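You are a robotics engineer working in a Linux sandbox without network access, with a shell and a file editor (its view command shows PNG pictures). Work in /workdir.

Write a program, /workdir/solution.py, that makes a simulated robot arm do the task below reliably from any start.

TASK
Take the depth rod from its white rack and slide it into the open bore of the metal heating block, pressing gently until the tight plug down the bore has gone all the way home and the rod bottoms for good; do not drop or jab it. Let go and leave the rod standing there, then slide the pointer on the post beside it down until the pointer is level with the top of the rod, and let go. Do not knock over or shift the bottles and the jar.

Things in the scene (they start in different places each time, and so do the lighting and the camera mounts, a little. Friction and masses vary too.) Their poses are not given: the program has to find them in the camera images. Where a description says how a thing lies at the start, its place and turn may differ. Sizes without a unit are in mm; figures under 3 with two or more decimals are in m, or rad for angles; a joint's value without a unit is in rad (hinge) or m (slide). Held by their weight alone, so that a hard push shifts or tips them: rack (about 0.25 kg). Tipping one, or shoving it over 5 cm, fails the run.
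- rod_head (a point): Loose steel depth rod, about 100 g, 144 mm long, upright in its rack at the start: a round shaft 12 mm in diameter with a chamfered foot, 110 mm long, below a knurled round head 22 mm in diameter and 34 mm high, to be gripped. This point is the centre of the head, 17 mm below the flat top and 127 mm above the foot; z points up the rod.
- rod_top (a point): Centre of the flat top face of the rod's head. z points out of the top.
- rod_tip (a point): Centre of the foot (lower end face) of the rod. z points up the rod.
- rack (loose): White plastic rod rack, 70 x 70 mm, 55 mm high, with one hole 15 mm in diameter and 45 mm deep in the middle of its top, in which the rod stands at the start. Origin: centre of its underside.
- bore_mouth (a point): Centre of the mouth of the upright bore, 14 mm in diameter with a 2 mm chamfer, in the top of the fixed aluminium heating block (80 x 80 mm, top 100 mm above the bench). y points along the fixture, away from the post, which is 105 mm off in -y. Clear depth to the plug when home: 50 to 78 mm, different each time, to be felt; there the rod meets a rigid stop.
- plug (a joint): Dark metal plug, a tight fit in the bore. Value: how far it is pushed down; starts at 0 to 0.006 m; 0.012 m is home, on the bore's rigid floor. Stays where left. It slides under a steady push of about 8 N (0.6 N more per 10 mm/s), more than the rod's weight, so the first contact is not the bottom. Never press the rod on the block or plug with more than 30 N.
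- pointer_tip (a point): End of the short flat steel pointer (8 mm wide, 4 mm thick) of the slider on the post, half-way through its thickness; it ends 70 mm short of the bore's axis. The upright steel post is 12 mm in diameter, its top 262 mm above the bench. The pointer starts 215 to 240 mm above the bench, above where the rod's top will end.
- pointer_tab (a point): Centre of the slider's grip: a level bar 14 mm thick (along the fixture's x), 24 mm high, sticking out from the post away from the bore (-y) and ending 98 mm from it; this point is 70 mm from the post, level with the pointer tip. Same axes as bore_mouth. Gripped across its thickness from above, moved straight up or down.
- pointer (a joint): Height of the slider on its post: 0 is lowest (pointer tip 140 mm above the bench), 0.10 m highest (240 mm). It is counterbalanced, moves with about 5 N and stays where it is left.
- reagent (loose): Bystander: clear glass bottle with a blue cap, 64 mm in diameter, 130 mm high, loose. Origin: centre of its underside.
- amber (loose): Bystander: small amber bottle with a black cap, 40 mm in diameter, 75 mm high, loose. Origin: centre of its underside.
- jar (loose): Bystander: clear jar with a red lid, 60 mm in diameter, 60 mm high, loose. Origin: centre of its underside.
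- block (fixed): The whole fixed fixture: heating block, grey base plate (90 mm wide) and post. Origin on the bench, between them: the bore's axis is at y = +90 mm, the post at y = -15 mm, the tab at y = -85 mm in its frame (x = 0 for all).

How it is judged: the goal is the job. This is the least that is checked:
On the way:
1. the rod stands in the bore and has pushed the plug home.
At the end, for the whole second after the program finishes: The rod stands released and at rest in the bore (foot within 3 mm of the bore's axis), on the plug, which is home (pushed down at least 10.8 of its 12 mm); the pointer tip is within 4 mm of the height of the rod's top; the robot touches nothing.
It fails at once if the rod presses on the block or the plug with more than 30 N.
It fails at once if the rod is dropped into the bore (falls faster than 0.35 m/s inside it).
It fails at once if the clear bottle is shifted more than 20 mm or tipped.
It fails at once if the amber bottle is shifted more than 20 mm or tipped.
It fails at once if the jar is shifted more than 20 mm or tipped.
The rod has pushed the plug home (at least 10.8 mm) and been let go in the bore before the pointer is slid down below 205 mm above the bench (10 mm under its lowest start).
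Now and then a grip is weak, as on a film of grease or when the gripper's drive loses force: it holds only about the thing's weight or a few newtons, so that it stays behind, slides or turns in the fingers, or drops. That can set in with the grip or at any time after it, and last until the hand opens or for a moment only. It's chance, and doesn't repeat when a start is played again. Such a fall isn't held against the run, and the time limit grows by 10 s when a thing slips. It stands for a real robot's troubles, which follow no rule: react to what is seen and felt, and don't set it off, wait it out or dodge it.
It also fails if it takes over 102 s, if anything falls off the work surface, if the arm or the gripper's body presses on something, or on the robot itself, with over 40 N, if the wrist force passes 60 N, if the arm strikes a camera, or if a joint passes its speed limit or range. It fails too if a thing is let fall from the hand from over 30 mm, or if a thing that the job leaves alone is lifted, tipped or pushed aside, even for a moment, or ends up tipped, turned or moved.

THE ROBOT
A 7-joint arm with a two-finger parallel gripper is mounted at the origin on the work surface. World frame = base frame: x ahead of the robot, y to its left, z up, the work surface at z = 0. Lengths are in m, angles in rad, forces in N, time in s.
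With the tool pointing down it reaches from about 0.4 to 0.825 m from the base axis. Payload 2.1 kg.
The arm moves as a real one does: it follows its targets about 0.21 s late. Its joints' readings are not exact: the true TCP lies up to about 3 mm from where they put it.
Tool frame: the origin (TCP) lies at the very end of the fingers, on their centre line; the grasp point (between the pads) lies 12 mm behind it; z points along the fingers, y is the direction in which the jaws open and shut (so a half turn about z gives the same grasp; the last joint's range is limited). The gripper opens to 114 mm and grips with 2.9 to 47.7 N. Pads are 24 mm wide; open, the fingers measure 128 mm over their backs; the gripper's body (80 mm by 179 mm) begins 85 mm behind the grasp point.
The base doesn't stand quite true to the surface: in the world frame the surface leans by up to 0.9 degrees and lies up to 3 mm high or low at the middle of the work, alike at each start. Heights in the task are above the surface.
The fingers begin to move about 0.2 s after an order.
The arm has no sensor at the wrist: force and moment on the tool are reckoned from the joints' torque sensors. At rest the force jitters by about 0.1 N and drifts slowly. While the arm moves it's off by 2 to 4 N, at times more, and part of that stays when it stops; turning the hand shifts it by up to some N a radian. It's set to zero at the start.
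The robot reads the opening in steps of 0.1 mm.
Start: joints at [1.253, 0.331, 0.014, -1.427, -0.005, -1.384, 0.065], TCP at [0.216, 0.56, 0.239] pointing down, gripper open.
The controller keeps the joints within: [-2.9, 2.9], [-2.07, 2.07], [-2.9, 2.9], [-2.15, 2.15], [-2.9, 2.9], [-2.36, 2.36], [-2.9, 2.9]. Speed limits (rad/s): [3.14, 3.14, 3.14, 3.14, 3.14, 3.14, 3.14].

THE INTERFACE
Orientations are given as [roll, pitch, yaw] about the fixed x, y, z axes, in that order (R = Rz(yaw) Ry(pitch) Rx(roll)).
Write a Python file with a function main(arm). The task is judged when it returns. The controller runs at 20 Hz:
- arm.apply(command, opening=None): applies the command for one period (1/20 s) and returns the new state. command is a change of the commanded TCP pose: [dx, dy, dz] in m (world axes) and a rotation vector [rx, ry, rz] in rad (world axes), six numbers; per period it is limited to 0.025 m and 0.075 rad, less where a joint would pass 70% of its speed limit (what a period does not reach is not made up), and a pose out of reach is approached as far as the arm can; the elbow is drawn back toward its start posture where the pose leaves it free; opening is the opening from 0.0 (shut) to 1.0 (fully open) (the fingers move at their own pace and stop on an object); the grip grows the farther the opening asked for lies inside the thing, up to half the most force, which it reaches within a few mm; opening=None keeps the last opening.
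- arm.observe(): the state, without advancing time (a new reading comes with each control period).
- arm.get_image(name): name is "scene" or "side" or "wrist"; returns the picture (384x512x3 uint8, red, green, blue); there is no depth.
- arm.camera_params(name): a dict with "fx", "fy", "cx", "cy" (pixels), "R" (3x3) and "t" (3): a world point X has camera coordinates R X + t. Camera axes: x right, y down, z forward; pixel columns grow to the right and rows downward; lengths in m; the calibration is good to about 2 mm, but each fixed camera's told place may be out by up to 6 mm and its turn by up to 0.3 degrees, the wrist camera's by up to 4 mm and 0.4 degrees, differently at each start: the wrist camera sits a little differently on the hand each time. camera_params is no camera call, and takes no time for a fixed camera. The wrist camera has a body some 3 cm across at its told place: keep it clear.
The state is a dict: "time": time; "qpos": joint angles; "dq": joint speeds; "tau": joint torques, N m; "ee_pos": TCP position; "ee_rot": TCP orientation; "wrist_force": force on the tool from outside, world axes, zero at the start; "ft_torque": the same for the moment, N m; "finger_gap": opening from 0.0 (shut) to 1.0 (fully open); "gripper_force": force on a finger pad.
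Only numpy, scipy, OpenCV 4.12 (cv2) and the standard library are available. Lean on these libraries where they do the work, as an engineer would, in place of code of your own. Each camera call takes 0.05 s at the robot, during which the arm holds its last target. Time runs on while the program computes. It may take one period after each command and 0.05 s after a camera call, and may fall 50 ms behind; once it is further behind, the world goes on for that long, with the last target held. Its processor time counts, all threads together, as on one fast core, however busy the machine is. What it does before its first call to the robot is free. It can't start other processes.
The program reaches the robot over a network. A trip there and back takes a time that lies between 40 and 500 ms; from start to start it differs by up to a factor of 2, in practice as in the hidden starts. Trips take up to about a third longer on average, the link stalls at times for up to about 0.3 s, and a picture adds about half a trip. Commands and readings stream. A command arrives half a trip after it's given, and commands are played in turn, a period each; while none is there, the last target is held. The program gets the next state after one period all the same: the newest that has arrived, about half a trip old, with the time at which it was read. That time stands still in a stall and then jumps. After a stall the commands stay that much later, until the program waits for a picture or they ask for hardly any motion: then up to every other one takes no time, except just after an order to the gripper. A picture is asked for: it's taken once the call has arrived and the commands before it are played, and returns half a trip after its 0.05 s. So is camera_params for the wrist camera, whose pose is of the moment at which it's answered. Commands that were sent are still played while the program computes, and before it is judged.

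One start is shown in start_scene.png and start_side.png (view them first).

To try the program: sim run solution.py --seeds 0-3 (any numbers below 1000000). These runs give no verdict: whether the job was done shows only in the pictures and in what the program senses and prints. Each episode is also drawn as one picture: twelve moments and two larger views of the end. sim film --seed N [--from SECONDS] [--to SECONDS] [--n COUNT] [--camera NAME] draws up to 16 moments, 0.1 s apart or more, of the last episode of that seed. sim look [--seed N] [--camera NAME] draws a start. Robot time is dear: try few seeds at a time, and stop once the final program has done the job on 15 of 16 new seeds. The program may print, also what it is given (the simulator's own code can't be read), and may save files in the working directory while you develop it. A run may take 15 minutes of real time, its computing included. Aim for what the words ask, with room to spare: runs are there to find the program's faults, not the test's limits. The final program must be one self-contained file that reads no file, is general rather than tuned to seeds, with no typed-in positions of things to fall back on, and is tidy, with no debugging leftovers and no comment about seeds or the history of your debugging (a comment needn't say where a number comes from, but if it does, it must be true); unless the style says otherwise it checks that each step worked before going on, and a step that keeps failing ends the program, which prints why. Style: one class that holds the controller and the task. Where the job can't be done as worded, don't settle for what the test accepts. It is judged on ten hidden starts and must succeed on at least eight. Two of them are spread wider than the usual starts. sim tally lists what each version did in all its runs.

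View /workdir/start_scene.png

View /workdir/start_side.png

```bash
cd /workdir; ls -la; sim --help; sim run --help; sim look --help; sim film --help; python3 -V; nproc
```

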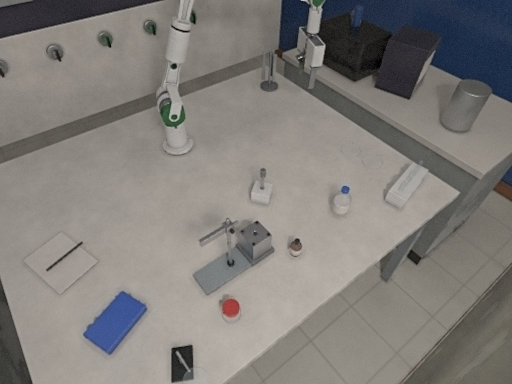

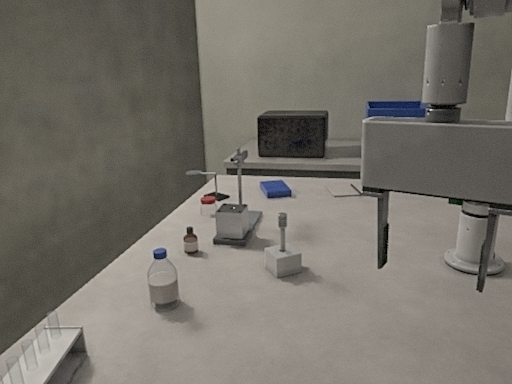

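```text
total 520
drwxr-xr-x  3 agent agent   4096 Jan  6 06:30 .
drwxr-xr-x 23 root  root    4096 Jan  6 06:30 ..
drwxr-xr-x  2 agent agent   4096 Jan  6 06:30 pics
-rw-r--r--  1 agent agent 255243 Jan  1  1970 start_scene.png
-rw-r--r--  1 agent agent 258341 Jan  1  1970 start_side.png
usage: sim [-h] {run,look,film,tally} ...

positional arguments:
  {run,look,film,tally}

options:
  -h, --help            show this help message and exit
usage: sim run [-h] [--seeds SEEDS] [--film] program

positional arguments:
  program

options:
  -h, --help     show this help message and exit
  --seeds SEEDS
  --film
usage: sim look [-h] [--seed SEED] [--camera CAMERA]

options:
  -h, --help       show this help message and exit
  --seed SEED
  --camera CAMERA
usage: sim film [-h] [--seed SEED] [--from START] [--to STOP] [--n N]
                [--camera CAMERA]

options:
  -h, --help       show this help message and exit
  --seed SEED
  --from START
  --to STOP
  --n N
  --camera CAMERA
Python 3.13.15
4
```

```bash
cd /workdir; for s in 0 1 2 3 4 5; do sim look --seed $s; done; sim look --seed 0 --camera wrist; ls pics; python3 -c "import cv2,scipy,numpy;print(cv2.__version__,scipy.__version__,numpy.__version__)"; pip list 2>/dev/null
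```

```text
picture: /workdir/pics/look_1.png
picture: /workdir/pics/look_2.png
picture: /workdir/pics/look_3.png
picture: /workdir/pics/look_4.png
picture: /workdir/pics/look_5.png
picture: /workdir/pics/look_6.png
picture: /workdir/pics/look_7.png
look_1.png
look_2.png
look_3.png
look_4.png
look_5.png
look_6.png
look_7.png
4.12.0 1.16.1 2.3.5
```

```bash
cd /workdir; python3 -c "
import cv2,numpy as np
im=[cv2.imread(f'pics/look_{i}.png') for i in range(1,8)]
print([i.shape for i in im])
"
```

View /workdir/pics/look_1.png

View /workdir/pics/look_7.png

```text
[(384, 512, 3), (384, 512, 3), (384, 512, 3), (384, 512, 3), (384, 512, 3), (384, 512, 3), (384, 512, 3)]
```

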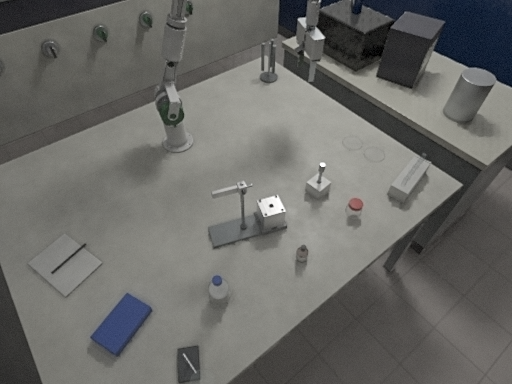

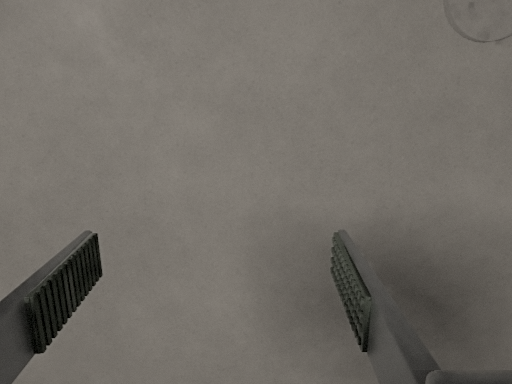

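```bash
cd /workdir; for s in 6 7 8 9 10 11; do sim look --seed $s; done; python3 -c "
import cv2,numpy as np
im=[cv2.imread(f'pics/look_{i}.png') for i in [1,2,3,4,5,6,8,9,10,11,12,13]]
im=[cv2.resize(i[100:360,130:450],None,fx=1.6,fy=1.6,interpolation=cv2.INTER_CUBIC) for i in im]
cv2.imwrite('m.png',np.vstack([np.hstack(im[i:i+4]) for i in (0,4,8)]))
"
```

View /workdir/m.png

```text
picture: /workdir/pics/look_8.png
picture: /workdir/pics/look_9.png
picture: /workdir/pics/look_10.png
picture: /workdir/pics/look_11.png
picture: /workdir/pics/look_12.png
picture: /workdir/pics/look_13.png
```

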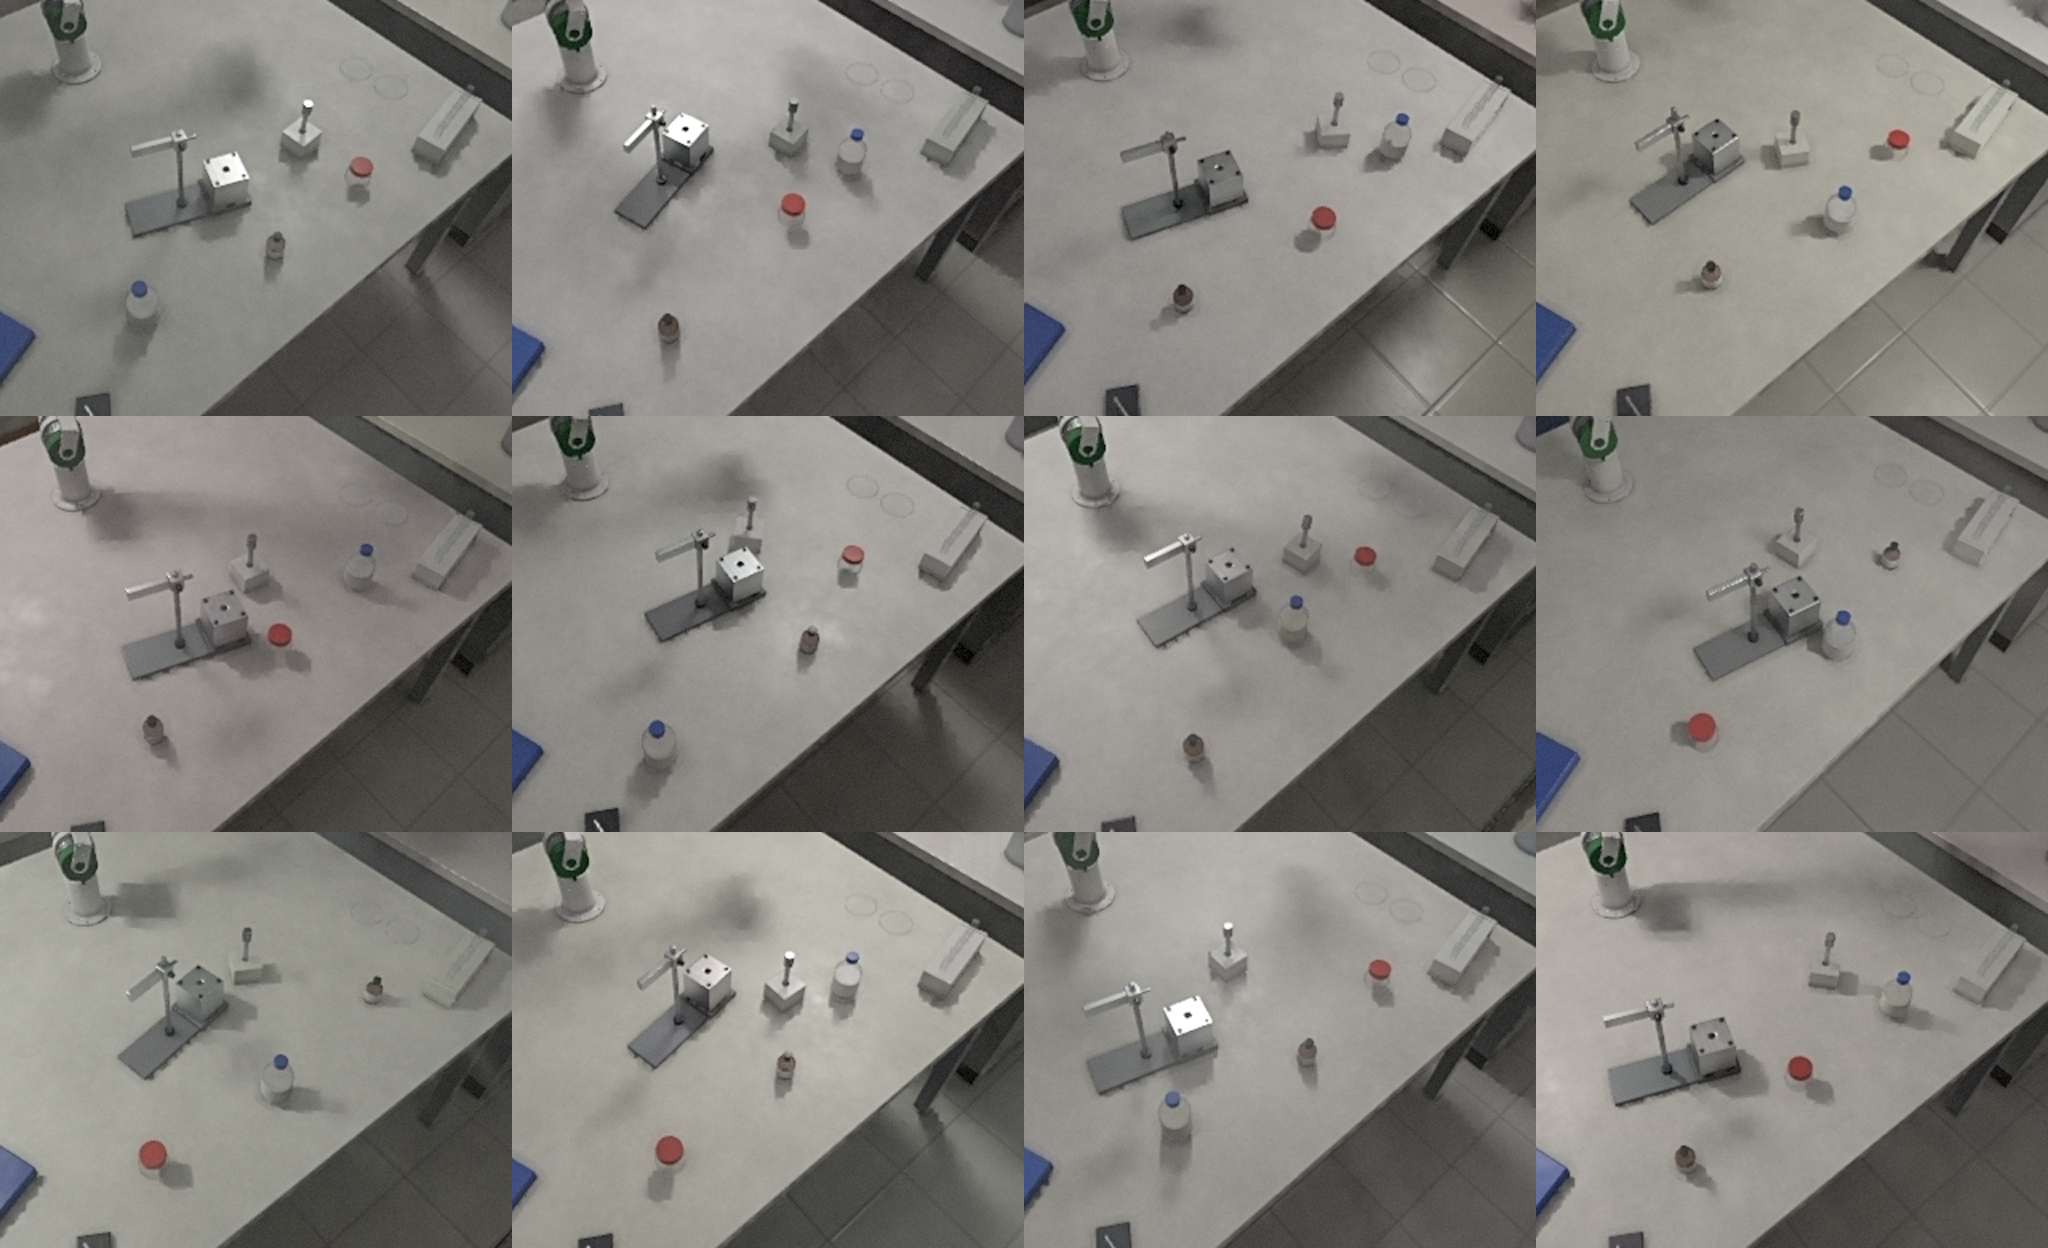

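```bash
cd /workdir; mkdir -p d; cat > p0.py <<'E'
import pickle,time,numpy as np,os
def main(arm):
    o={'s':arm.observe()}
    for n in('scene','side','wrist'):
        o[n]=(arm.get_image(n),arm.camera_params(n))
        print(n,o[n][1],arm.observe()['time'])
    print(o['s'])
    k=len([f for f in os.listdir('/workdir/d') if f.startswith('s_')])
    pickle.dump(o,open(f'/workdir/d/s_{k}.pkl','wb'))
E
sim run p0.py --seeds 0; ls d
```

```text
seed 0: ran (3.32 s)
  peaks (forces smoothed over 0.04 s; joint_speed as a share of its limit): {'wrist_N': 0.18, 'joint_speed': 0.0}
  printed:
    scene {'fx': 346.2684453560192, 'fy': 346.2684453560192, 'cx': 255.78105046151435, 'cy': 194.21417388904868, 'R': array([[ 0.61935562,  0.78508772, -0.00599101],
           [ 0.60875464, -0.48503736, -0.62781888],
           [-0.49579876,  0.38519609, -0.77833641]]), 't': array([-0.35747921, -0.22943064,  1.59530953])} 0.3833
    side {'fx': 421.3068253805819, 'fy': 421.3068253805819, 'cx': 257.0310209886434, 'cy': 194.9399503797923, 'R': array([[-0.96943502, -0.24456892,  0.01953945],
           [-0.08988996,  0.27994856, -0.95579736],
           [ 0.22828829, -0.92833983, -0.29337623]]), 't': array([0.54882899, 0.1958809 , 1.07287457])} 0.95
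    wrist {'fx': 392.4685994241164, 'fy': 392.4685994241164, 'cx': 257.7912563050015, 'cy': 185.70302699333416, 'R': array([[ 0.93318707, -0.35935533, -0.00506438],
           [-0.34348248, -0.89593691,  0.28163246],
           [-0.10574349, -0.26107624, -0.95950899]]), 't': array([-0.01989539,  0.54028252,  0.5914278 ])} 1.8333
    {'time': 0.0, 'qpos': array([ 1.25206822e+00,  3.34746482e-01,  1.71463010e-02, -1.42730256e+00,
           -1.04222407e-04, -1.38330899e+00,  6.41303960e-02]), 'dq': array([-0.00912056, -0.00164715, -0.00355475,  0.00066757, -0.00031203,
            0.00566749,  0.00105279]), 'tau': array([ 2.29969006e-01, -1.89431242e+01, -7.60805615e-01,  1.25622718e+01,
           -3.79898832e-01,  6.03981141e-03,  4.24255365e-03]), 'ee_pos': array([0.21393293, 0.5608769 , 0.23575437]), 'ee_rot': array([-3.13631186,  0.00406639,  1.2041734 ]), 'wrist_force': array([0., 0., 0.]), 'ft_torque': array([-0.00138854, -0.00089816, -0.00208858]), 'gripper_force': 0.0, 'finger_gap': 0.9998238506253303}
1 run
s_0.pkl
```

```bash
cd /workdir; cat > u.py <<'E'
import pickle,numpy as np,cv2
from scipy.spatial.transform import Rotation as Rot
np.set_printoptions(precision=4,suppress=True,linewidth=160)
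def bp(c,u,v,z):
    R,t=c['R'],c['t'];o=-R.T@t;d=R.T@np.array([(u-c['cx'])/c['fx'],(v-c['cy'])/c['fy'],1]);return o+d*(z-o[2])/d[2]
E
python3 -c "
from u import *
o=pickle.load(open('d/s_0.pkl','rb'));s=o['s']
for n in('scene','side','wrist'):
  c=o[n][1];print(n,-c['R'].T@c['t'])
Re=Rot.from_euler('xyz',s['ee_rot']).as_matrix()
print(Re.T@(-c['R'].T@c['t']-s['ee_pos']));print(Re.T@c['R'].T)
c=o['scene'][1]
f=lambda x,y,z:bp(c,130+(x%512)/1.6,100+(y%416)/1.6,z)
for b,r in zip([(226,169),(686,129),(1219,168),(1716,135),(225,608),(740,564),(1229,565),(1795,595),(199,983),(708,971),(1188,1015),(1712,1036)],[(307,103),(793,102),(1338,96),(1795,114),(252,537),(751,500),(1307,519),(1799,511),(247,931),(790,956),(1228,927),(1830,936)]):print(f(*b,.1),f(*r,.154))
"
```

```text
scene [ 1.152  -0.4451  1.0955]
side [0.3047 1.0754 0.4913]
wrist [0.2667 0.6313 0.4152]
[ 0.0839  0.023  -0.1799]
[[-0.0009 -0.9607 -0.2777]
 [ 1.     -0.001  -0.0001]
 [-0.0002 -0.2777  0.9607]]
[0.594  0.0584 0.1   ] [0.5939 0.3036 0.154 ]
[0.4251 0.038  0.1   ] [0.5535 0.2583 0.154 ]
[0.5483 0.0056 0.1   ] [0.5879 0.3328 0.154 ]
[0.4491 0.0379 0.1   ] [0.5498 0.1923 0.154 ]
[0.6407 0.0165 0.1   ] [0.556  0.1653 0.154 ]
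[0.5501 0.1011 0.1   ] [0.4464 0.2205 0.154 ]
[0.5192 0.0575 0.1   ] [0.5588 0.2597 0.154 ]
[0.6608 0.0978 0.1   ] [0.5102 0.2408 0.154 ]
[0.5153 0.043  0.1   ] [0.4964 0.2024 0.154 ]
[0.4824 0.0598 0.1   ] [0.5996 0.2053 0.154 ]
[ 0.5385 -0.0734  0.1   ] [0.4228 0.1313 0.154 ]
[ 0.5993 -0.0856  0.1   ] [0.5772 0.2775 0.154 ]
```

```bash
cd /workdir; cat > p1.py <<'E'
import pickle,time,numpy as np,os
from scipy.spatial.transform import Rotation as Rot
P={0:((.594,.0584),(.5939,.3036)),1:((.4251,.038),(.5535,.2583)),2:((.5483,.0056),(.5879,.3328)),7:((.6608,.0978),(.5102,.2408)),10:((.5385,-.0734),(.4228,.1313))}
def main(arm):
    seed=int(open('/workdir/seed.txt').read())
    b,r=P[seed]
    s=arm.observe();log=[];shots=[]
    cur={'p':np.array(s['ee_pos']),'R':Rot.from_euler('xyz',s['ee_rot'])}
    def ap(c,o=None):
        st=arm.apply(c,o);log.append((cur['p'].copy(),st));return st
    def move(p,yaw,v=0.3):
        R=Rot.from_euler('xyz',[np.pi,0,yaw]);d=np.array(p)-cur['p'];rv=(R*cur['R'].inv()).as_rotvec()
        T=max(np.linalg.norm(d)/v*1.5,np.linalg.norm(rv)/1.0*1.5,0.5);n=int(T*20)+1
        u=np.linspace(0,1,n+1);w=np.diff(3*u**2-2*u**3)
        for k in w:
            cur['p']=cur['p']+d*k;ap(np.r_[d*k,rv*k])
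        cur['R']=R
        for _ in range(12):ap(np.zeros(6))
    def shot(n):
        t0=arm.observe()['time'];im=arm.get_image(n);s1=arm.observe();c=arm.camera_params(n);s2=ap(np.zeros(6))
        shots.append((n,im,c,s2));print(n,t0,s1['time'],s2['time'],(s2['ee_pos']-cur['p'])*1e3,s2['wrist_force'].round(1),s2['qpos'].round(2))
    shot('scene');shot('side')
    h=np.pi/2
    move([.52,.15,.42],h);shot('wrist');shot('side')
    move([r[0],r[1]-.02,.30],h);shot('wrist')
    move([r[0],r[1],.18],h);shot('wrist')
    move([r[0],r[1],.32],h)
    move([b[0],b[1]-.06,.32],h);shot('wrist')
    move([b[0],b[1]-.16,.32],h);shot('wrist')
    move([b[0],b[1]-.02,.32],0);shot('wrist')
    move([b[0],b[1],.30],h)
    move([b[0],b[1],.22],h);shot('wrist')
    pickle.dump((log,shots),open(f'/workdir/d/v_{seed}.pkl','wb'))
E
for s in 0 7; do echo $s > seed.txt; sim run p1.py --seeds $s; done
python3 -c "
from u import *
for s in (0,7):
  l,sh=pickle.load(open(f'd/v_{s}.pkl','rb'))
  im=[x[1][...,::-1] for x in sh[1:]]+[sh[0][1][...,::-1]]
  cv2.imwrite(f'm{s}.png',np.vstack([np.hstack(im[i:i+4]) for i in (1,5)]))
"
```

```text
seed 0: ran (28.2 s)
  peaks (forces smoothed over 0.04 s; joint_speed as a share of its limit): {'wrist_N': 1.11, 'joint_speed': 0.35}
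  printed:
    scene 0.0 0.3833 0.45 [ 0.32101866 -0.09873908  0.02413754] [-0.2 -0.8  0.2] [ 1.25  0.33  0.02 -1.43 -0.   -1.38  0.06]
    side 0.45 0.9917 1.0333 [ 0.33434151 -0.10673119  0.01484555] [-0.  -0.7  0. ] [ 1.25  0.33  0.02 -1.43 -0.   -1.38  0.06]
    wrist 4.4 4.9667 5.3667 [ 2.5089114  -1.13454673  3.01937991] [-4.1  0.3 -1.2] [ 0.45  0.23 -0.14 -1.16  0.03 -1.75 -1.25]
    side 5.3667 5.9167 5.9417 [ 2.38168024 -1.19539289  2.80045266] [-4.   0.1 -1.2] [ 0.44  0.23 -0.13 -1.16  0.03 -1.75 -1.25]
    wrist 7.5583 8.1167 8.5083 [ 2.67769283 -1.05083309  3.0629515 ] [-2.4  0.7 -0.2] [ 0.5   0.45  0.   -1.12 -0.   -1.57 -1.07]
    wrist 9.7583 10.3417 10.725 [ 2.33703025 -1.09918242  2.76173073] [-3.3 -0.7  0.9] [ 0.51  0.5   0.02 -1.32 -0.01 -1.32 -1.04]
    wrist 14.2333 14.8 15.175 [ 2.38008226 -1.19464615  2.78716044] [-4.2  1.1 -0.1] [ 0.09  0.31 -0.04 -1.27  0.02 -1.56 -1.52]
    wrist 16.3333 16.9083 17.325 [ 2.67509227 -1.18759437  2.53159866] [-3.8  0.9 -0.9] [-0.08  0.33 -0.04 -1.24  0.02 -1.56 -1.69]
    wrist 20.3083 20.9 21.2833 [ 3.18549474 -1.10678108  2.82046095] [ 6.2 -6.2 -0.2] [ 0.18  0.32 -0.08 -1.26  0.02 -1.56  0.11]
    wrist 25.425 26.1833 26.575 [ 2.30790558 -1.21315556  2.70576861] [-3.5 -0.1  2. ] [ 0.11  0.32  0.06 -1.47 -0.02 -1.34 -1.4 ]
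seed 0 drawn, picture: /workdir/pics/film_2_0.png
1 run
seed 7: ran (25.25 s)
  peaks (forces smoothed over 0.04 s; joint_speed as a share of its limit): {'wrist_N': 2.14, 'joint_speed': 0.35}
  printed:
    scene 0.0 0.275 0.325 [ 0.32555825 -0.09305917  0.0312114 ] [-0.1  0.4  0.3] [ 1.25  0.33  0.02 -1.43 -0.   -1.38  0.06]
    side 0.325 0.7167 0.775 [ 0.3470146  -0.10961322  0.03198546] [-0.1  0.8  0.4] [ 1.25  0.33  0.02 -1.43 -0.   -1.38  0.06]
    wrist 4.125 4.525 4.8167 [ 2.74124639 -1.02276774  3.26806007] [-1.1  1.4  0. ] [ 0.45  0.23 -0.14 -1.16  0.03 -1.75 -1.25]
    side 4.8167 5.2083 5.2583 [ 2.38902817 -1.19099129  2.85587532] [-0.9  1.4  0.4] [ 0.44  0.23 -0.13 -1.16  0.03 -1.75 -1.25]
    wrist 6.5583 6.9583 7.225 [ 2.39972477 -1.13688083  2.62341435] [0.  0.3 2.4] [ 0.52  0.23 -0.06 -1.42  0.02 -1.49 -1.11]
    wrist 8.4917 8.875 9.1833 [ 2.0653547  -0.48789566  2.81684857] [-0.1 -0.5  0.5] [ 0.54  0.3  -0.04 -1.6   0.01 -1.24 -1.08]
    wrist 12.4417 13.0583 13.3333 [ 2.7670446  -1.09840352  2.54510496] [-1.3  2.2  0.9] [ 0.11  0.46 -0.01 -1.06  0.01 -1.62 -1.46]
    wrist 14.4833 14.9083 15.175 [ 2.75325916 -1.12115212  2.66911631] [-1.6  0.1 -0.2] [-0.05  0.46  0.01 -1.05  0.   -1.62 -1.61]
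    wrist 18.1833 18.6167 18.8833 [ 3.05930329 -1.1143402   2.61535545] [-1.  -3.5  0.5] [ 0.21  0.48 -0.06 -1.03  0.02 -1.62  0.16]
    wrist 23.0333 23.45 23.725 [ 2.25742243 -1.2188352   2.67573077] [-0.8  0.5  0.8] [ 0.12  0.47  0.12 -1.27 -0.05 -1.41 -1.33]
seed 7 drawn, picture: /workdir/pics/film_3_7.png
1 run
```

View /workdir/m0.png

View /workdir/m7.png

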